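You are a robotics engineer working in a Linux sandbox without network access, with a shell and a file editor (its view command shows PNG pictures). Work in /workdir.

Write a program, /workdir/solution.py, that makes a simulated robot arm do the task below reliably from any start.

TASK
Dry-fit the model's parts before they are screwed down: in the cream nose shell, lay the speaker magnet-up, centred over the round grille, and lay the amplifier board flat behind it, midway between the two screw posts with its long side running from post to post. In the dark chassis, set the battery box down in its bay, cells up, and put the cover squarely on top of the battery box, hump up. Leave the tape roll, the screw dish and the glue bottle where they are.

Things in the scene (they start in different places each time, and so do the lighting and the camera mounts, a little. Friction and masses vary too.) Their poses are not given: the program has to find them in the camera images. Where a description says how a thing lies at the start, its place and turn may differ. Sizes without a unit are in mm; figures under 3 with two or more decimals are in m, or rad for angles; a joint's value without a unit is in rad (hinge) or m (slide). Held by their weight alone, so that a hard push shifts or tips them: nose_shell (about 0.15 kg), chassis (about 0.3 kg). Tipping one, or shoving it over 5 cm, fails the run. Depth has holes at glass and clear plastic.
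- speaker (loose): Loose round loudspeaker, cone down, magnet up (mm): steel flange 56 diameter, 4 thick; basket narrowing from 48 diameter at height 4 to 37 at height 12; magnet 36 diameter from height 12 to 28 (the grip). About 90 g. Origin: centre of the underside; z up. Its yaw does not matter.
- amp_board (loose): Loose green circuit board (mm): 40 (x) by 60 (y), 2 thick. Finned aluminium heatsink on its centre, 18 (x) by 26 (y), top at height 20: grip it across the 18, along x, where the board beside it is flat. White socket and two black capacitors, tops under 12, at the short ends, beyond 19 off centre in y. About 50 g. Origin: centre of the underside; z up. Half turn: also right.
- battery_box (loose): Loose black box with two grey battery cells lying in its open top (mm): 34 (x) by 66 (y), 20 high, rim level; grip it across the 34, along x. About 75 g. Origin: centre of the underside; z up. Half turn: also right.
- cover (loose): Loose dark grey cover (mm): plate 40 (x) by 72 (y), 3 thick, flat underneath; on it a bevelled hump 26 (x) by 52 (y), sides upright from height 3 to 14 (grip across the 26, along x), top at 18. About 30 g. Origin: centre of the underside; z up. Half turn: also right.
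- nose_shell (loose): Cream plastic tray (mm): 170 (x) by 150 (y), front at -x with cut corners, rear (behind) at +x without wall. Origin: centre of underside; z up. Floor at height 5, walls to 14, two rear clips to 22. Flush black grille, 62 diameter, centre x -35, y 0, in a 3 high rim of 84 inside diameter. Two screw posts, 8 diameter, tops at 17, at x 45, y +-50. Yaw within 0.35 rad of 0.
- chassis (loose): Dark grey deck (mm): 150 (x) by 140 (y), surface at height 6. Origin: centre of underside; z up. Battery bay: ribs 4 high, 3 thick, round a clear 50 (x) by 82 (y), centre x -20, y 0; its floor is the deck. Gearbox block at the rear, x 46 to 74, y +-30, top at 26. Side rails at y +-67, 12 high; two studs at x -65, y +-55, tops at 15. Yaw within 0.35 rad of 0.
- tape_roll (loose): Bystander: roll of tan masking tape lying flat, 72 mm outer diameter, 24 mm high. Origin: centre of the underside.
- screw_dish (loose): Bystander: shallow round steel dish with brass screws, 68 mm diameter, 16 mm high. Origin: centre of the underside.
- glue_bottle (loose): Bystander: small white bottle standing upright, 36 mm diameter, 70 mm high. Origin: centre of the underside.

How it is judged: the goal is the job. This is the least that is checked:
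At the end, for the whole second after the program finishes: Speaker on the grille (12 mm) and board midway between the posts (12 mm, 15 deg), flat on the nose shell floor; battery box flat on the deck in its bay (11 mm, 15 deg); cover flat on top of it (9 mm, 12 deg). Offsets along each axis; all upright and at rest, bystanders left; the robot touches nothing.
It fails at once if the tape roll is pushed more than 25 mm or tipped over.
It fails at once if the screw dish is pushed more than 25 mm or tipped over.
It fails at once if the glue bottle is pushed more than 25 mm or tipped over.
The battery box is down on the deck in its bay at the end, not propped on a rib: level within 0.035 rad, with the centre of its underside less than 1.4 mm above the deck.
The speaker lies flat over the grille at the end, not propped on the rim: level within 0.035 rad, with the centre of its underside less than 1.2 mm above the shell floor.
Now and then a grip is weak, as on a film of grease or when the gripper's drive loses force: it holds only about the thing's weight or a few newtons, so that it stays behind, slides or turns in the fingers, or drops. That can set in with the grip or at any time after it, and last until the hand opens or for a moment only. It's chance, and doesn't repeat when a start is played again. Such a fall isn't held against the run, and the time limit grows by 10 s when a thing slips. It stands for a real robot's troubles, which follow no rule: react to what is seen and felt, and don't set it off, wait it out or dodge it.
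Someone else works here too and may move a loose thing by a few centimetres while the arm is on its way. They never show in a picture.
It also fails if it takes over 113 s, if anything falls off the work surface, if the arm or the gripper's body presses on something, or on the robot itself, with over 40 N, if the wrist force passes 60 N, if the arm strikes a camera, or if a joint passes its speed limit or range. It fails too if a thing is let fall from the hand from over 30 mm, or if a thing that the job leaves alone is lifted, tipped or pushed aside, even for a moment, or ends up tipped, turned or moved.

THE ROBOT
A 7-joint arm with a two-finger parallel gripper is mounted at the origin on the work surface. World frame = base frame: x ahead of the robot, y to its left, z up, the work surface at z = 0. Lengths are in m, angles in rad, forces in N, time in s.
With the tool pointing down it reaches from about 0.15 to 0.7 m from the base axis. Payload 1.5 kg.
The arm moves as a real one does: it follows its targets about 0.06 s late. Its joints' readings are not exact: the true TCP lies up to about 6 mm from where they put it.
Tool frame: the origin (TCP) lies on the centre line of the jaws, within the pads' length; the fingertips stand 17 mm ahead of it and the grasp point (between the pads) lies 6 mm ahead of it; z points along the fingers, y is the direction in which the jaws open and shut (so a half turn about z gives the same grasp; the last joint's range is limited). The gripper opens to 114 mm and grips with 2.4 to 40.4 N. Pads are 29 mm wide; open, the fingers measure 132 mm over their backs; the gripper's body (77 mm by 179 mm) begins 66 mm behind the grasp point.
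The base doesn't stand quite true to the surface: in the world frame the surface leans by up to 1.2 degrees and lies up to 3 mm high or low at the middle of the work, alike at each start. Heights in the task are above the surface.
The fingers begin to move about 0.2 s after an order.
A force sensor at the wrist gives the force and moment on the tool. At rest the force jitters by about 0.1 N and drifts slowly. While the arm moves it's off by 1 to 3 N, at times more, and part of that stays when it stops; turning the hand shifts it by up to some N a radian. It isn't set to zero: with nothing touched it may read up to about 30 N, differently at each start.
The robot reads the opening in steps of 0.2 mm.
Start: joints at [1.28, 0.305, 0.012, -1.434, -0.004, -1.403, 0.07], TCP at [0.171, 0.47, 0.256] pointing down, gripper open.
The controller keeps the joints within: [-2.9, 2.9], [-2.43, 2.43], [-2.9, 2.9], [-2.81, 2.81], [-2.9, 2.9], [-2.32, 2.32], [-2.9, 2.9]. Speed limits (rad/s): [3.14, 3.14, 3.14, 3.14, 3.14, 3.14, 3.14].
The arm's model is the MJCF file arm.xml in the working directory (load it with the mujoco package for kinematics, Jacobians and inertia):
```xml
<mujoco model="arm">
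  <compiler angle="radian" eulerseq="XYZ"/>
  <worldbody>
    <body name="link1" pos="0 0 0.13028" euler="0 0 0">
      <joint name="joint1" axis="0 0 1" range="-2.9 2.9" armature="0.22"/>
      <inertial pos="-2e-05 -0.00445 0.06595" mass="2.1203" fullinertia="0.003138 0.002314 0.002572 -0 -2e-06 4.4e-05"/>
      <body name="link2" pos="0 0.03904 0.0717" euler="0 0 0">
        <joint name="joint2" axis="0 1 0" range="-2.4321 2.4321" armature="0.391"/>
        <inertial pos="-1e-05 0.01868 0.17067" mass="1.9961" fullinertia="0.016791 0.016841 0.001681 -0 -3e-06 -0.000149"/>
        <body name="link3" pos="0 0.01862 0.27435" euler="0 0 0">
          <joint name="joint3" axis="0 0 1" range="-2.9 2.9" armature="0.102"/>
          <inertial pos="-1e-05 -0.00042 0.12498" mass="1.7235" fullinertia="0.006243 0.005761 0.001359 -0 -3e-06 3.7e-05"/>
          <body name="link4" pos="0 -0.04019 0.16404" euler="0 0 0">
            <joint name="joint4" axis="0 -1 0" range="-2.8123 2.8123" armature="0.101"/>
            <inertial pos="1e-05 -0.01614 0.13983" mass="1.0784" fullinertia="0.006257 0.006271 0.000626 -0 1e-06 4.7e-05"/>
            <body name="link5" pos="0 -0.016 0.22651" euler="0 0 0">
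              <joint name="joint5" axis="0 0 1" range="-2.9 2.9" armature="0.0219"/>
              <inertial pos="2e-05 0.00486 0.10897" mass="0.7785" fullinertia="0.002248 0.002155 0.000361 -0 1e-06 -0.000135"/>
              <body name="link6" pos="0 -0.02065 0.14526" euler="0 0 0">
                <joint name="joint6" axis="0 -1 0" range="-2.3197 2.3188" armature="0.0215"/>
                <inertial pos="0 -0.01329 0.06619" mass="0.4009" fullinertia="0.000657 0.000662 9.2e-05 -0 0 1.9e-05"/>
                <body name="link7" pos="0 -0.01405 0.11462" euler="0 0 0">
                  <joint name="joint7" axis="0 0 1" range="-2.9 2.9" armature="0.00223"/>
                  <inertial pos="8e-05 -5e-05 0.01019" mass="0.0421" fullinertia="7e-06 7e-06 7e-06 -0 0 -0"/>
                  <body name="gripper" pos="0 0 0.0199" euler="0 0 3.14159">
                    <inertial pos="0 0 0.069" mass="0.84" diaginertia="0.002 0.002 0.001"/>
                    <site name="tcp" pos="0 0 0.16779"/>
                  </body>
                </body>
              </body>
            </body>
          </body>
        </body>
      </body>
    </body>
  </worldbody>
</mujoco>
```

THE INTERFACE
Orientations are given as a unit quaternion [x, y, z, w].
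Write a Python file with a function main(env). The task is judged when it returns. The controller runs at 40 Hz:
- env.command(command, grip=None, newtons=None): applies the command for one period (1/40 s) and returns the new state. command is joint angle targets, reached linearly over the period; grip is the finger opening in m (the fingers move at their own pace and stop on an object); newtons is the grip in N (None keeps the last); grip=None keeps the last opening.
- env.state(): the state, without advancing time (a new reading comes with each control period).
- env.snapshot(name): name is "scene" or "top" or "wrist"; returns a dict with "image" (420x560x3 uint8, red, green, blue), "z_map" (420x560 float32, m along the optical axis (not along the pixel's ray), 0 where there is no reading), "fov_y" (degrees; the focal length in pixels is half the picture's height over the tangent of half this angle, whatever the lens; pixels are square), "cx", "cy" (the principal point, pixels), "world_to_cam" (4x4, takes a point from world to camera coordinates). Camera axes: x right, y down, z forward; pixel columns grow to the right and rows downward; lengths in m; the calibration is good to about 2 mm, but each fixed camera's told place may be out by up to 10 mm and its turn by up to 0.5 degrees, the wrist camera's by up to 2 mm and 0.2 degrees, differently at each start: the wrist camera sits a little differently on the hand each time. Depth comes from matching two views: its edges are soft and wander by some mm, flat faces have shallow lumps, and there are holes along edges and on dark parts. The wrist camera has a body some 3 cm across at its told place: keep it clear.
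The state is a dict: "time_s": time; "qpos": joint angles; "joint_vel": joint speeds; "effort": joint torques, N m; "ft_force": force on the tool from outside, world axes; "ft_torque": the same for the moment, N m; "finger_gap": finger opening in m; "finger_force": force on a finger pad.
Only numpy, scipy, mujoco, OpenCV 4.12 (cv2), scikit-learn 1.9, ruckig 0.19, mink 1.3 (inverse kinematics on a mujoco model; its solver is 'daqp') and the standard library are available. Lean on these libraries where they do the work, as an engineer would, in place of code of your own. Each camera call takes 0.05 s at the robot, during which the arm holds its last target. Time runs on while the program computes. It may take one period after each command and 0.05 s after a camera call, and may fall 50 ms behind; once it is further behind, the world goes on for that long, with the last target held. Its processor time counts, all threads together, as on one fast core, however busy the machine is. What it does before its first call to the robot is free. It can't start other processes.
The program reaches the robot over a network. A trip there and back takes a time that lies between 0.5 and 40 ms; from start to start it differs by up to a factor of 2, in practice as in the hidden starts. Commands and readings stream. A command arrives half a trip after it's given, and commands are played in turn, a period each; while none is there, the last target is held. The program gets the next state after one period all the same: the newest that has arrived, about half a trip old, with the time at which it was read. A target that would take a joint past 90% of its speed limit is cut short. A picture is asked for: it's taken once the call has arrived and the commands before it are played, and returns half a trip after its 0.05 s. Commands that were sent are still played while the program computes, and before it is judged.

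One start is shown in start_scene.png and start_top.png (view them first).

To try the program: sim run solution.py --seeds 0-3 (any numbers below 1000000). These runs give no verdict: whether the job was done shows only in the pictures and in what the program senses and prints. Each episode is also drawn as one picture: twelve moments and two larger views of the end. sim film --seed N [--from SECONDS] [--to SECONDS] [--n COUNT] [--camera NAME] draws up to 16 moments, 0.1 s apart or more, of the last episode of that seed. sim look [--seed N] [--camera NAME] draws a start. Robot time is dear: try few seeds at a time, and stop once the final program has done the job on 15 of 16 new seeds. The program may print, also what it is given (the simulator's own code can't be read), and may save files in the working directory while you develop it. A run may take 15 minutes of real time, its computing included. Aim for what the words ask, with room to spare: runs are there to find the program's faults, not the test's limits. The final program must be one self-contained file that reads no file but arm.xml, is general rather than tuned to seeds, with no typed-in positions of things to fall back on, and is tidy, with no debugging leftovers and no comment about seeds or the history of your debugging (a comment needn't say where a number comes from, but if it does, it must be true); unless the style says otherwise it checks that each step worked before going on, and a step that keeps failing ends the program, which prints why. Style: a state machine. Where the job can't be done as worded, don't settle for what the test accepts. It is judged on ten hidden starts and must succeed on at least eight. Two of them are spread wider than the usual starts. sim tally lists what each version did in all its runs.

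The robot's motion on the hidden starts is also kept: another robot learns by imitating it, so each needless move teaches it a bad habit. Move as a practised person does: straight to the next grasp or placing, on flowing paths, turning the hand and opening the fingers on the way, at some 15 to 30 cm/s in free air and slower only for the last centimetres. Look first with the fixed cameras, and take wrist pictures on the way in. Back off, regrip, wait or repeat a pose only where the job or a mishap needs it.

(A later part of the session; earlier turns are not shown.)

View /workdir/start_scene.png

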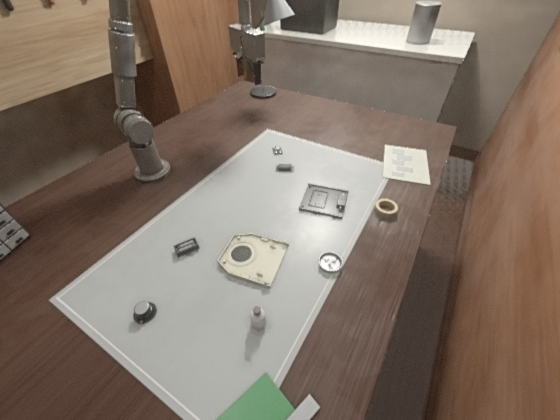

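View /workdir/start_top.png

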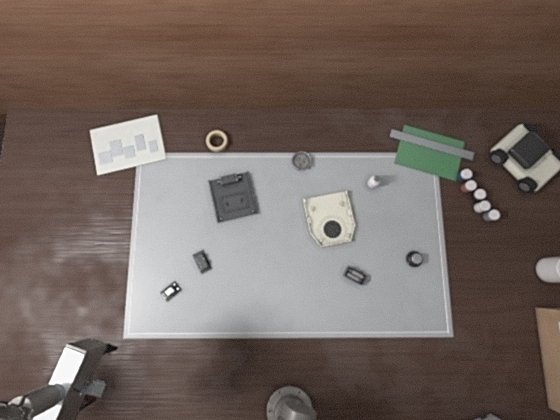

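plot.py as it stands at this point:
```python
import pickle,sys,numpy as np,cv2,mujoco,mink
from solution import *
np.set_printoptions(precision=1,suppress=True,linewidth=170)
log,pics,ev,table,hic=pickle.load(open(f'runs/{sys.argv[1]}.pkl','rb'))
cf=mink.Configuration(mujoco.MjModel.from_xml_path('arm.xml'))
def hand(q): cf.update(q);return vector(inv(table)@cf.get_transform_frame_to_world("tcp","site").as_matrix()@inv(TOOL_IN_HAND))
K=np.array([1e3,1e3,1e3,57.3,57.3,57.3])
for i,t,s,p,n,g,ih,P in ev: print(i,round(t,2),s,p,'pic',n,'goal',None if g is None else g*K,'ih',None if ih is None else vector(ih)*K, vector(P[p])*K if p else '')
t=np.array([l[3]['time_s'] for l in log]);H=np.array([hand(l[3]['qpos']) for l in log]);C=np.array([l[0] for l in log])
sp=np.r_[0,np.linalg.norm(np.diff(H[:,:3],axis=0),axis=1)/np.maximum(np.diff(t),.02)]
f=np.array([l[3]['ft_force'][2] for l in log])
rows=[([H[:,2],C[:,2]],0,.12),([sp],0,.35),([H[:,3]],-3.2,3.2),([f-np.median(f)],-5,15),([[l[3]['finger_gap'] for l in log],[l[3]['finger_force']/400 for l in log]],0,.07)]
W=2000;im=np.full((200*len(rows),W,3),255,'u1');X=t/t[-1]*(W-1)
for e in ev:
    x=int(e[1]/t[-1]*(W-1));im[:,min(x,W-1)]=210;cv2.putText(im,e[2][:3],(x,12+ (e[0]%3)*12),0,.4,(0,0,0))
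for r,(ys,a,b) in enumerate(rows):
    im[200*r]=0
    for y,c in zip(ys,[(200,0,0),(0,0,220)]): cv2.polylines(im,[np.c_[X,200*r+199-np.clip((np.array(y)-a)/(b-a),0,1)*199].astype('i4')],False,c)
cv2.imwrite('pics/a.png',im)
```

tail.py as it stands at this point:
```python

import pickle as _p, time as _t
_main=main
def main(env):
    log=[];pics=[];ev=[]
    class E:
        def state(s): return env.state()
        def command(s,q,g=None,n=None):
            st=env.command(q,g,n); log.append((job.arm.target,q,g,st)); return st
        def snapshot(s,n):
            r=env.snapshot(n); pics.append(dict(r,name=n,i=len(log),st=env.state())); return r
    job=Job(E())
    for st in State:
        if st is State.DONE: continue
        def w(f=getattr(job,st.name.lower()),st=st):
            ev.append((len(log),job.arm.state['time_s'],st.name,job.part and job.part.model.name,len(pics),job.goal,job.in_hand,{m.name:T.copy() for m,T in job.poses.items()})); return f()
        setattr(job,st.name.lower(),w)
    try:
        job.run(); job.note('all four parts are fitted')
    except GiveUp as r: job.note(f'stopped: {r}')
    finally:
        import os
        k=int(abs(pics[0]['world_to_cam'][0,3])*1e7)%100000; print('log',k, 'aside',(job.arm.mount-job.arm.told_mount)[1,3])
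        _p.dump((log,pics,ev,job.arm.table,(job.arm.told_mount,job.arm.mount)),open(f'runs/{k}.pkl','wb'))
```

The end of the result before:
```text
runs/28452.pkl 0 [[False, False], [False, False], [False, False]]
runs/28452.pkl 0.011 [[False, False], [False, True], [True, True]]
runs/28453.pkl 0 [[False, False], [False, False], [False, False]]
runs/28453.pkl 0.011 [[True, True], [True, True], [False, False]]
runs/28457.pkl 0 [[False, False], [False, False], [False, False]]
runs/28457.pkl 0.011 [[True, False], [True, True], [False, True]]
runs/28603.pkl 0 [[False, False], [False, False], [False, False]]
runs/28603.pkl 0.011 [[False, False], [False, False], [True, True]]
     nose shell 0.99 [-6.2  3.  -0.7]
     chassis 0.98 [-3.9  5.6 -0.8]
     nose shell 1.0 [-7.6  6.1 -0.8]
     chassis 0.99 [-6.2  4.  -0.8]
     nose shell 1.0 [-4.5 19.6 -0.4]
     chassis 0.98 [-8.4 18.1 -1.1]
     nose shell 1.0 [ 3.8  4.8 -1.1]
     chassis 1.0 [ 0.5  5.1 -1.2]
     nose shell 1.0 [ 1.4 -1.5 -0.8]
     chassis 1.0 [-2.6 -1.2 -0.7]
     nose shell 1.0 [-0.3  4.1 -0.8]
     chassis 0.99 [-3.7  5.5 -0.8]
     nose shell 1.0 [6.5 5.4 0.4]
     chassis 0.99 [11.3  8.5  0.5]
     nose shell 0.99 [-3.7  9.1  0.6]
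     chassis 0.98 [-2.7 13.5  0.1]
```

```bash
cd /workdir; sed -i "s/k=int(abs(pics\[0\]\['world_to_cam'\]\[0,3\])\*1e7)%100000;/k=int(abs(pics[1]['world_to_cam'][0,3])*1e9)%100000;/" tail.py; cat solution.py tail.py > dev.py; sim run dev.py --seeds 5-12 | grep -v drawn
```

```text
seed 5: ran (25.53 s, 0.97 s of it while the program computed)
  peaks (forces smoothed over 0.04 s; joint_speed as a share of its limit): {'wrist_N': 9.03, 'joint_speed': 0.59}
  printed:
      6.0 s  battery box fitted: 0.4 mm aside, 0.1 mm in height, turned 0.0, tilted 0.2
     11.0 s  cover fitted: 0.3 mm aside, 0.3 mm in height, turned 0.5, tilted 0.2
     16.7 s  speaker fitted: 0.6 mm aside, 0.5 mm in height, turned 0.0, tilted 0.8
     22.8 s  amplifier board fitted: 1.0 mm aside, 0.2 mm in height, turned 0.5, tilted 0.1
     23.7 s  all four parts are fitted
    log 5376 aside -0.0007841942307227068
seed 6: ran (28.17 s, 0.94 s of it while the program computed)
  peaks (forces smoothed over 0.04 s; joint_speed as a share of its limit): {'wrist_N': 6.64, 'joint_speed': 0.26}
  printed:
      5.7 s  speaker fitted: 2.4 mm aside, 0.5 mm in height, turned 0.0, tilted 0.5
      8.9 s  amplifier board: slipped out of the fingers
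     13.8 s  amplifier board fitted: 0.5 mm aside, 0.2 mm in height, turned 0.6, tilted 0.1
     20.6 s  battery box fitted: 0.9 mm aside, 0.2 mm in height, turned 0.3, tilted 0.1
     25.6 s  cover fitted: 1.1 mm aside, 0.3 mm in height, turned 0.6, tilted 0.2
     26.4 s  all four parts are fitted
    log 7416 aside -0.0006624546692374847
seed 7: ran (27.13 s, 0.69 s of it while the program computed)
  peaks (forces smoothed over 0.04 s; joint_speed as a share of its limit): {'wrist_N': 7.33, 'joint_speed': 0.47}
  printed:
      7.5 s  amplifier board fitted: 1.8 mm aside, 0.1 mm in height, turned 0.3, tilted 0.1
     12.8 s  speaker fitted: 0.8 mm aside, 0.5 mm in height, turned 0.0, tilted 0.6
     19.5 s  battery box fitted: 0.4 mm aside, 0.1 mm in height, turned 0.1, tilted 0.1
     24.6 s  cover fitted: 1.1 mm aside, 0.2 mm in height, turned 0.7, tilted 0.1
     25.4 s  all four parts are fitted
    log 8396 aside -0.001752661878889162
seed 8: ran (27.41 s, 0.85 s of it while the program computed)
  peaks (forces smoothed over 0.04 s; joint_speed as a share of its limit): {'wrist_N': 10.01, 'joint_speed': 0.63}; upsets: ['speaker was moved 16 mm at 1.2 s']
  printed:
      6.5 s  speaker fitted: 0.9 mm aside, 0.5 mm in height, turned 0.0, tilted 0.6
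     13.1 s  amplifier board fitted: 0.5 mm aside, 0.1 mm in height, turned 0.7, tilted 0.1
     19.7 s  battery box fitted: 0.1 mm aside, 0.1 mm in height, turned 0.1, tilted 0.1
     24.7 s  cover fitted: 0.4 mm aside, 0.2 mm in height, turned 0.0, tilted 0.1
     25.6 s  all four parts are fitted
    log 93434 aside -0.0019610288578700424
seed 9: ran (27.47 s, 1.02 s of it while the program computed)
  peaks (forces smoothed over 0.04 s; joint_speed as a share of its limit): {'wrist_N': 6.27, 'joint_speed': 0.3}; upsets: ['speaker was moved 22 mm at 1.9 s']
  printed:
      6.8 s  battery box fitted: 1.0 mm aside, 0.2 mm in height, turned 0.0, tilted 0.2
     13.5 s  speaker fitted: 0.8 mm aside, 0.5 mm in height, turned 0.0, tilted 0.4
     18.6 s  amplifier board fitted: 1.0 mm aside, 0.1 mm in height, turned 1.6, tilted 0.2
     24.9 s  cover fitted: 0.6 mm aside, 0.2 mm in height, turned 0.1, tilted 0.3
     25.7 s  all four parts are fitted
    log 35704 aside -0.000449535104771262
seed 10: ran (27.02 s, 0.97 s of it while the program computed)
  peaks (forces smoothed over 0.04 s; joint_speed as a share of its limit): {'wrist_N': 6.14, 'joint_speed': 0.47}
  printed:
      7.0 s  amplifier board fitted: 1.2 mm aside, 0.1 mm in height, turned 0.2, tilted 0.2
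     12.7 s  battery box fitted: 1.5 mm aside, 0.1 mm in height, turned 0.1, tilted 0.1
     18.1 s  speaker fitted: 0.4 mm aside, 0.5 mm in height, turned 0.0, tilted 0.4
     24.4 s  cover fitted: 1.1 mm aside, 0.2 mm in height, turned 0.3, tilted 0.0
     25.3 s  all four parts are fitted
    log 40494 aside -0.002527422012089487
seed 11: ran (26.83 s, 0.9 s of it while the program computed)
  peaks (forces smoothed over 0.04 s; joint_speed as a share of its limit): {'wrist_N': 8.54, 'joint_speed': 0.65}
  printed:
      6.2 s  speaker fitted: 0.5 mm aside, 0.6 mm in height, turned 0.0, tilted 0.7
     12.2 s  battery box fitted: 1.2 mm aside, 0.2 mm in height, turned 0.1, tilted 0.2
     18.0 s  amplifier board fitted: 0.2 mm aside, 0.2 mm in height, turned 0.1, tilted 0.2
     24.3 s  cover fitted: 1.1 mm aside, 0.2 mm in height, turned 0.5, tilted 0.4
     25.1 s  all four parts are fitted
    log 82308 aside -0.0007219769757449562
seed 12: ran (30.57 s, 0.91 s of it while the program computed)
  peaks (forces smoothed over 0.04 s; joint_speed as a share of its limit): {'wrist_N': 6.23, 'joint_speed': 0.49}
  printed:
      3.6 s  speaker: slipped out of the fingers
      9.2 s  speaker fitted: 0.1 mm aside, 0.5 mm in height, turned 0.0, tilted 0.4
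     16.0 s  battery box fitted: 0.5 mm aside, 0.1 mm in height, turned 0.5, tilted 0.1
     22.1 s  amplifier board fitted: 0.6 mm aside, 0.1 mm in height, turned 0.7, tilted 0.1
     27.9 s  cover fitted: 0.9 mm aside, 0.2 mm in height, turned 0.3, tilted 0.2
     28.8 s  all four parts are fitted
    log 38791 aside -0.001461784520938595
8 run
```

```bash
cd /workdir; cat > inj.py <<'E'

_J=Job
class Job(_J):
    done=set()
    def set_down(self):
        n=self.part.model.name
        if n in self.done: return super().set_down()
        self.done.add(n)
        rng=np.random.default_rng(int(self.goal[0]*1e6)); a=rng.uniform(0,6.28); r=rng.uniform(.02,.04)
        self.goal=self.goal+[r*np.cos(a),r*np.sin(a),0,rng.uniform(-.5,.5),0,0]
        self.line_up(); self.arm.height.aim([self.goal[2]+.012],[.04])
        self.wait_for(lambda:self.arm.height.time_left==0 or self.arm.push()>2.5,2); self.arm.stop_lowering()
        self.arm.opening=self.part.width+.012; self.wait_for(lambda:False,.6)
        return self.setback('INJECTED drop',State.RECOVER)
    def choose(self):
        r=super().choose()
        if len(self.order)==3 and 'p' not in self.done:
            self.done.add('p'); self.poses[self.part.model][:2,3]+=[-.09,.08]; self.note('INJECTED wrong part pose')
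        if len(self.order)==4:
            self.poses[self.part.fixture][:2,3]+=[-.03,.04]; self.note('INJECTED wrong fixture pose')
        return r
E
cat solution.py inj.py tail.py > dev2.py; sim run dev2.py --seeds 13-15
```

```text
seed 13: ran (48.68 s, 0.93 s of it while the program computed)
  peaks (forces smoothed over 0.04 s; joint_speed as a share of its limit): {'wrist_N': 14.38, 'joint_speed': 0.47}; upsets: ['speaker was moved 32 mm at 1.1 s']
  printed:
      0.0 s  INJECTED wrong fixture pose
      2.0 s  speaker: has moved
      5.2 s  speaker: the nose shell has moved
      7.9 s  speaker: INJECTED drop
     11.2 s  speaker fitted: 0.8 mm aside, 0.6 mm in height, turned 0.0, tilted 0.7
     11.2 s  INJECTED wrong part pose
     12.8 s  battery box: not where it was expected
     19.7 s  battery box: INJECTED drop
     23.1 s  battery box fitted: 0.3 mm aside, 0.2 mm in height, turned 0.3, tilted 0.1
     30.0 s  amplifier board: INJECTED drop
     34.3 s  amplifier board fitted: 2.2 mm aside, 0.1 mm in height, turned 0.3, tilted 0.3
     40.9 s  cover: INJECTED drop
     42.1 s  cover: the fingers met something on the way down
     43.0 s  cover: the fingers met something on the way down
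     43.8 s  cover: the fingers met something on the way down
     44.7 s  cover: the fingers met something on the way down
     45.6 s  cover: the fingers met something on the way down
     46.5 s  cover: the fingers met something on the way down
     47.4 s  cover: the fingers met something on the way down
     47.4 s  stopped: APPROACH keeps failing; last trouble: cover: the fingers met something on the way down
    log 80636 aside -0.0002804576532870716
seed 14: stopped at 57.53 s: the program stopped with an error, or used up its computing time (57.53 s, 4.11 s of it while the program computed)
  peaks (forces smoothed over 0.04 s; joint_speed as a share of its limit): {'wrist_N': 6.41, 'joint_speed': 0.43}
  printed:
    Traceback (most recent call last):
      File "/workdir/dev2.py", line 1010, in main
        _p.dump((log,pics,ev,job.arm.table,(job.arm.told_mount,job.arm.mount)),open(f'runs/{k}.pkl','wb'))
        ~~~~~~~^^^^^^^^^^^^^^^^^^^^^^^^^^^^^^^^^^^^^^^^^^^^^^^^^^^^^^^^^^^^^^^^^^^^^^^^^^^^^^^^^^^^^^^^^^^
    OSError: [Errno 27] File too large
      0.0 s  INJECTED wrong fixture pose
      4.8 s  battery box: the chassis has moved
      7.3 s  battery box: INJECTED drop
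     11.0 s  battery box fitted: 0.5 mm aside, 0.2 mm in height, turned 0.4, tilted 0.0
     11.0 s  INJECTED wrong part pose
     12.9 s  speaker: not where it was expected
     15.7 s  speaker: slipped out of the fingers
     21.7 s  speaker: INJECTED drop
     24.8 s  speaker fitted: 1.2 mm aside, 0.5 mm in height, turned 0.0, tilted 0.3
     32.5 s  amplifier board: INJECTED drop
     36.4 s  amplifier board fitted: 1.1 mm aside, 0.1 mm in height, turned 0.3, tilted 0.1
     42.4 s  cover: INJECTED drop
     42.5 s  cover: not where it was expected
     45.1 s  cover: not where it was expected
     48.0 s  cover: not where it was expected
     50.1 s  cover: not where it was expected
     52.1 s  cover: not where it was expected
     54.2 s  cover: not where it was expected
     56.3 s  cover: not where it was expected
     57.2 s  stopped: APPROACH keeps failing; last trouble: cover: not where it was expected
    log 43268 aside -0.0007364384988400516
seed 15: ran (27.01 s, 0.83 s of it while the program computed)
  peaks (forces smoothed over 0.04 s; joint_speed as a share of its limit): {'wrist_N': 18.62, 'joint_speed': 0.71}
  printed:
      0.0 s  INJECTED wrong fixture pose
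      5.6 s  battery box: the chassis has moved
      8.2 s  battery box: INJECTED drop
     12.1 s  battery box fitted: 1.4 mm aside, 0.2 mm in height, turned 0.6, tilted 0.2
     12.1 s  INJECTED wrong part pose
     13.9 s  cover: not where it was expected
     19.4 s  cover: INJECTED drop
     19.5 s  cover: not where it was expected
     22.2 s  cover: the fingers met something on the way down
     23.1 s  cover: the fingers met something on the way down
     24.0 s  cover: the fingers met something on the way down
     24.8 s  cover: the fingers met something on the way down
     25.7 s  cover: the fingers met something on the way down
     25.7 s  stopped: APPROACH keeps failing; last trouble: cover: the fingers met something on the way down
    log 83129 aside -0.003040029042056476
seed 13 drawn, picture: /workdir/pics/film_25_13.png
seed 14 drawn, picture: /workdir/pics/film_25_14.png
seed 15 drawn, picture: /workdir/pics/film_25_15.png
3 run
```

View /workdir/pics/film_25_13.png

View /workdir/pics/film_25_14.png

View /workdir/pics/film_25_15.png

```bash
cd /workdir; python plot.py 80636 | grep -E "RECOVER|GRIP" | tail -14;echo; python plot.py 83129 | tail -18; ls -la runs
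```

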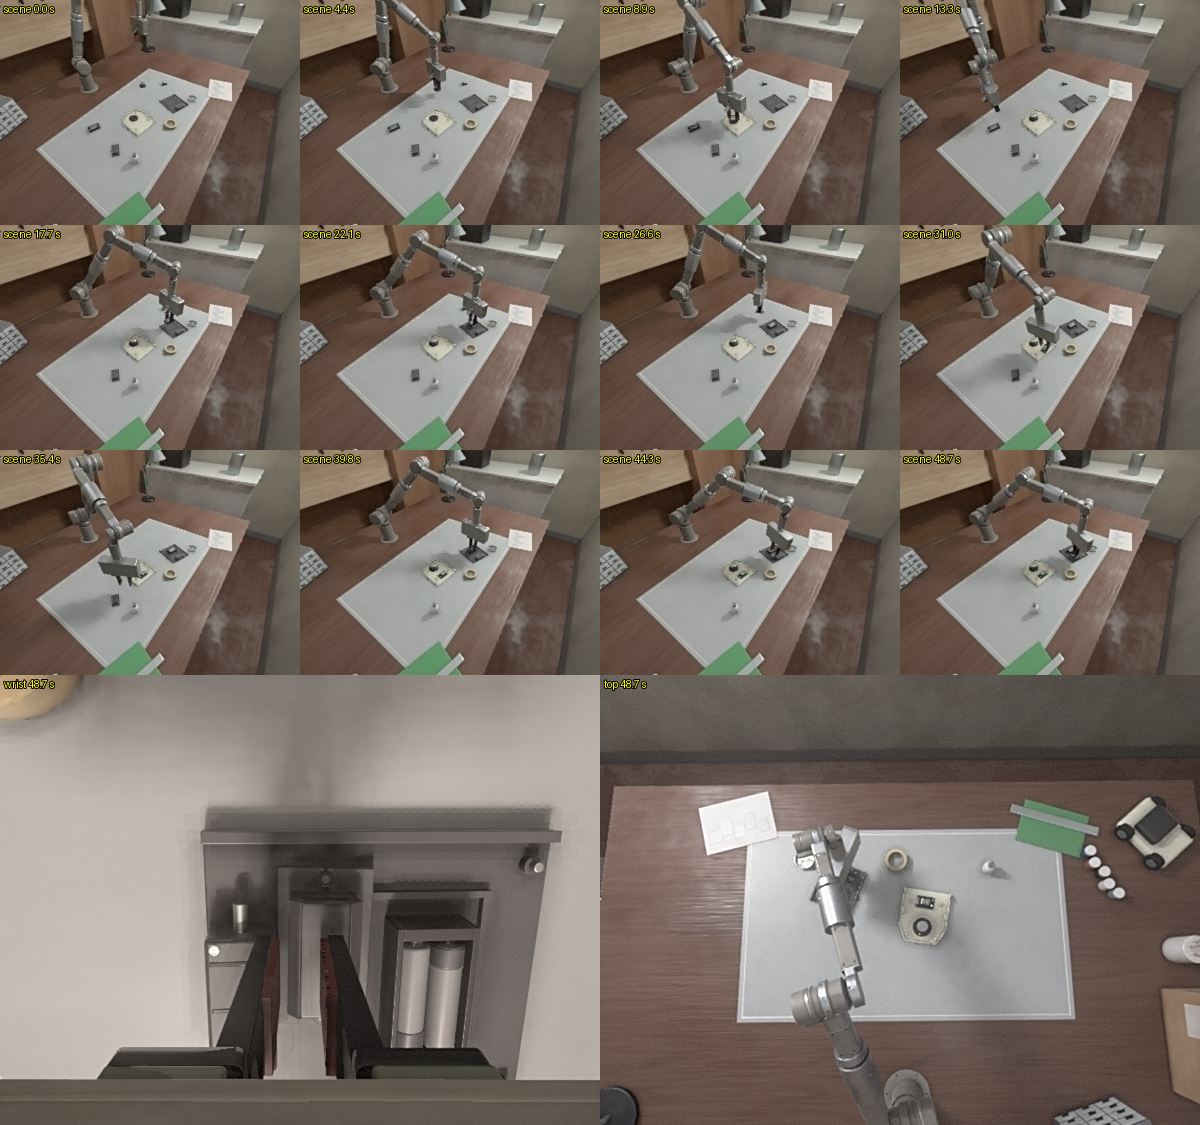

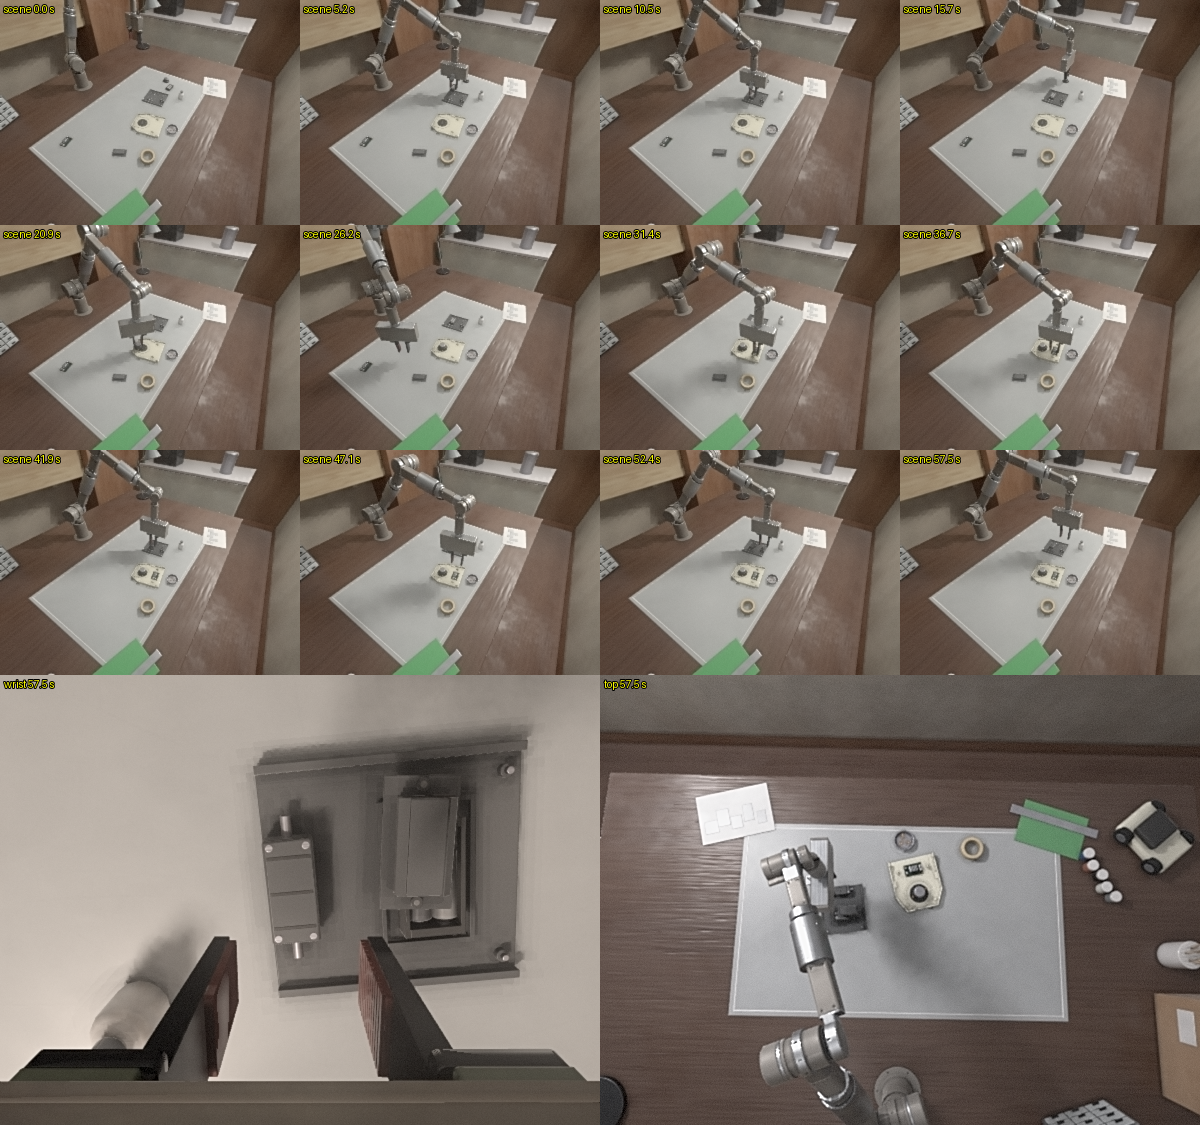

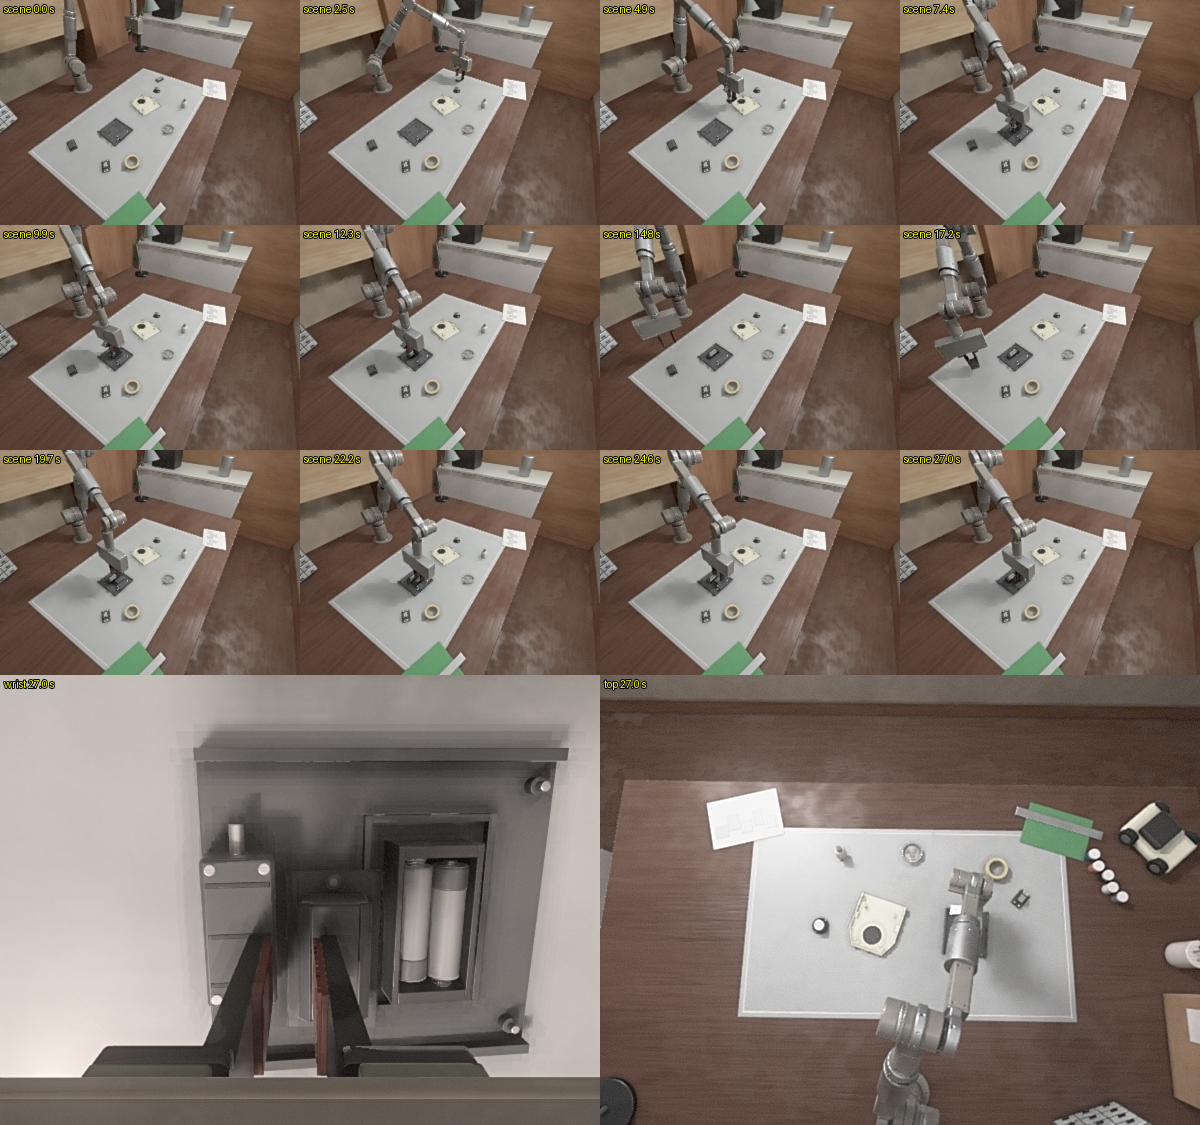

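```text
716 19.68 RECOVER battery box pic 14 goal [636.  244.8  14.3  76.9   0.    0. ] ih [-0.2  0.1 -8.1 89.8 -0.1  0.1] [ 356.2 -255.9    2.2  156.2   -0.1   -0. ]
732 20.08 GRIP battery box pic 15 goal [636.1 241.3  17.2  74.9   4.5  -1.5] ih None [636.3 241.9   9.2 164.9   4.5  -1.5]
893 24.48 GRIP amplifier board pic 19 goal [462.5 373.2   7.2  56.7  -0.    0. ] ih None [462.5 373.2   0.2 146.7  -0.1  -0.1]
1103 30.0 RECOVER amplifier board pic 20 goal [592.4 -57.4  12.7 -84.9   0.    0. ] ih [ 0.   0.2 -6.7 89.4 -0.2  0.2] [462.5 373.2   0.2 146.7  -0.1  -0.1]
1118 30.38 GRIP amplifier board pic 21 goal [591.8 -58.2  19.1 -87.1  11.2   0.9] ih None [591.7 -56.8  12.2   2.9  11.2   0.9]
1322 35.91 GRIP cover pic 25 goal [ 563.8 -291.6    8.6  -42.3   -0.     0. ] ih None [ 563.8 -291.6    1.8   47.7   -0.3   -0. ]
1517 40.94 RECOVER cover pic 26 goal [645.  185.3  36.  -82.3   0.    0. ] ih [ 0.2  0.  -9.5 89.8  0.1 -0.3] [ 563.8 -291.6    1.8   47.7   -0.3   -0. ]
1519 40.99 GRIP cover pic 27 goal [ 660.   183.3   18.4 -110.6    1.8    5.8] ih None [659.  183.6   8.4 159.4   1.8   5.8]
1566 42.24 GRIP cover pic 28 goal [ 660.   183.4   18.4 -110.8    1.7    5.9] ih None [659.  183.7   8.5 159.2   1.7   5.9]
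1598 43.12 GRIP cover pic 29 goal [ 660.   183.4   18.4 -110.9    1.7    5.9] ih None [659.  183.7   8.4 159.1   1.7   5.9]
1630 44.01 GRIP cover pic 30 goal [ 659.9  183.4   18.4 -111.     1.8    6. ] ih None [658.9 183.7   8.5 159.    1.8   6. ]
1662 44.88 GRIP cover pic 31 goal [ 659.9  183.4   18.4 -110.9    1.8    6. ] ih None [658.9 183.7   8.4 159.1   1.8   6. ]
1694 45.77 GRIP cover pic 32 goal [ 659.9  183.5   18.4 -111.3    1.8    5.9] ih None [658.8 183.8   8.5 158.7   1.8   5.9]
1726 46.64 GRIP cover pic 33 goal [ 659.8  183.4   18.4 -110.8    1.9    6. ] ih None [658.7 183.7   8.5 159.2   1.9   6. ]

515 13.93 SEARCH cover pic 10 goal [ 472.2 -186.7   15.8   83.4    0.     0. ] ih None [ 278.9 -300.2   -0.8   68.3   -0.     0. ]
544 14.83 APPROACH cover pic 11 goal [ 472.2 -186.7   15.8   83.4    0.     0. ] ih None [ 360.7 -381.7   -0.7   68.1    0.1    0.1]
574 15.7 GRIP cover pic 12 goal [ 360.4 -381.9    6.5  -21.4   -0.     0. ] ih None [ 360.4 -381.9   -0.3   68.6    0.2   -0.1]
607 16.6 CARRY cover pic 12 goal [ 360.4 -381.9    6.5  -21.4   -0.     0. ] ih [ 0.   0.  -6.8 90.   0.2 -0.1] [ 360.4 -381.9   -0.3   68.6    0.2   -0.1]
663 18.0 SET_DOWN cover pic 13 goal [ 473.5 -187.8   33.2  -95.4    0.     0. ] ih [-0.7 -0.1 -6.8 89.2  0.2 -0.1] [ 360.4 -381.9   -0.3   68.6    0.2   -0.1]
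717 19.42 RECOVER cover pic 13 goal [ 492.3 -174.4   33.2  -98.3    0.     0. ] ih [-0.7 -0.1 -6.8 89.2  0.2 -0.1] [ 360.4 -381.9   -0.3   68.6    0.2   -0.1]
717 19.42 APPROACH cover pic 13 goal [ 492.3 -174.4   33.2  -98.3    0.     0. ] ih None [ 492.6 -173.    -0.3   -9.    -0.     0. ]
722 19.54 SEARCH cover pic 14 goal [ 492.3 -174.4   33.2  -98.3    0.     0. ] ih None [ 492.6 -173.    -0.3   -9.    -0.     0. ]
753 20.59 APPROACH cover pic 15 goal [ 492.3 -174.4   33.2  -98.3    0.     0. ] ih None [ 513.6 -176.9    8.7  174.1    0.8    6.6]
779 21.36 GRIP cover pic 16 goal [ 515.1 -177.2   18.6  -96.1    0.9    6.8] ih None [ 513.9 -177.     8.6  173.9    0.9    6.8]
810 22.21 APPROACH cover pic 16 goal [ 515.1 -177.2   18.6  -96.1    0.9    6.8] ih None [ 513.9 -177.     8.6  173.9    0.9    6.8]
818 22.41 GRIP cover pic 17 goal [ 512.9 -177.1   18.5  -96.2    0.8    6.8] ih None [ 511.7 -176.9    8.6  173.8    0.8    6.8]
843 23.1 APPROACH cover pic 17 goal [ 512.9 -177.1   18.5  -96.2    0.8    6.8] ih None [ 511.7 -176.9    8.6  173.8    0.8    6.8]
851 23.3 GRIP cover pic 18 goal [ 512.8 -177.1   18.5  -96.1    0.8    6.8] ih None [ 511.6 -177.     8.6  173.9    0.8    6.8]
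875 23.98 APPROACH cover pic 18 goal [ 512.8 -177.1   18.5  -96.1    0.8    6.8] ih None [ 511.6 -177.     8.6  173.9    0.8    6.8]
883 24.18 GRIP cover pic 19 goal [ 512.8 -177.1   18.6  -96.     0.8    6.6] ih None [ 511.6 -176.9    8.6  174.     0.8    6.6]
907 24.84 APPROACH cover pic 19 goal [ 512.8 -177.1   18.6  -96.     0.8    6.6] ih None [ 511.6 -176.9    8.6  174.     0.8    6.6]
914 25.02 GRIP cover pic 20 goal [ 512.7 -177.1   18.6  -96.2    0.9    6.7] ih None [ 511.5 -176.9    8.7  173.8    0.9    6.7]
total 623824
drwxr-xr-x 2 agent agent     4096 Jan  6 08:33 .
drwxr-xr-x 5 agent agent     4096 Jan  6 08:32 ..
-rw-r--r-- 1 agent agent 28488049 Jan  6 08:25 0.pkl
-rw-r--r-- 1 agent agent 33549141 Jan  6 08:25 1.pkl
-rw-r--r-- 1 agent agent 33567576 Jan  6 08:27 28452.pkl
-rw-r--r-- 1 agent agent 33566395 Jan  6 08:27 28453.pkl
-rw-r--r-- 1 agent agent 35228576 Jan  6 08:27 28457.pkl
-rw-r--r-- 1 agent agent 33522798 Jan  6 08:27 28603.pkl
-rw-r--r-- 1 agent agent 35174667 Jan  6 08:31 35704.pkl
-rw-r--r-- 1 agent agent 36901062 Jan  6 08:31 38791.pkl
-rw-r--r-- 1 agent agent 35164654 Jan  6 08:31 40494.pkl
-rw-r--r-- 1 agent agent 67108864 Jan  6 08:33 43268.pkl
-rw-r--r-- 1 agent agent 35130483 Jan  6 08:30 5376.pkl
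-rw-r--r-- 1 agent agent 36848039 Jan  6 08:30 7416.pkl
-rw-r--r-- 1 agent agent 55451903 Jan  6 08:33 80636.pkl
-rw-r--r-- 1 agent agent 35161709 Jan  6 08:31 82308.pkl
-rw-r--r-- 1 agent agent 33531720 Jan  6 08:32 83129.pkl
-rw-r--r-- 1 agent agent 35172903 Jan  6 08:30 8396.pkl
-rw-r--r-- 1 agent agent 35175845 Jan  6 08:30 93434.pkl
```

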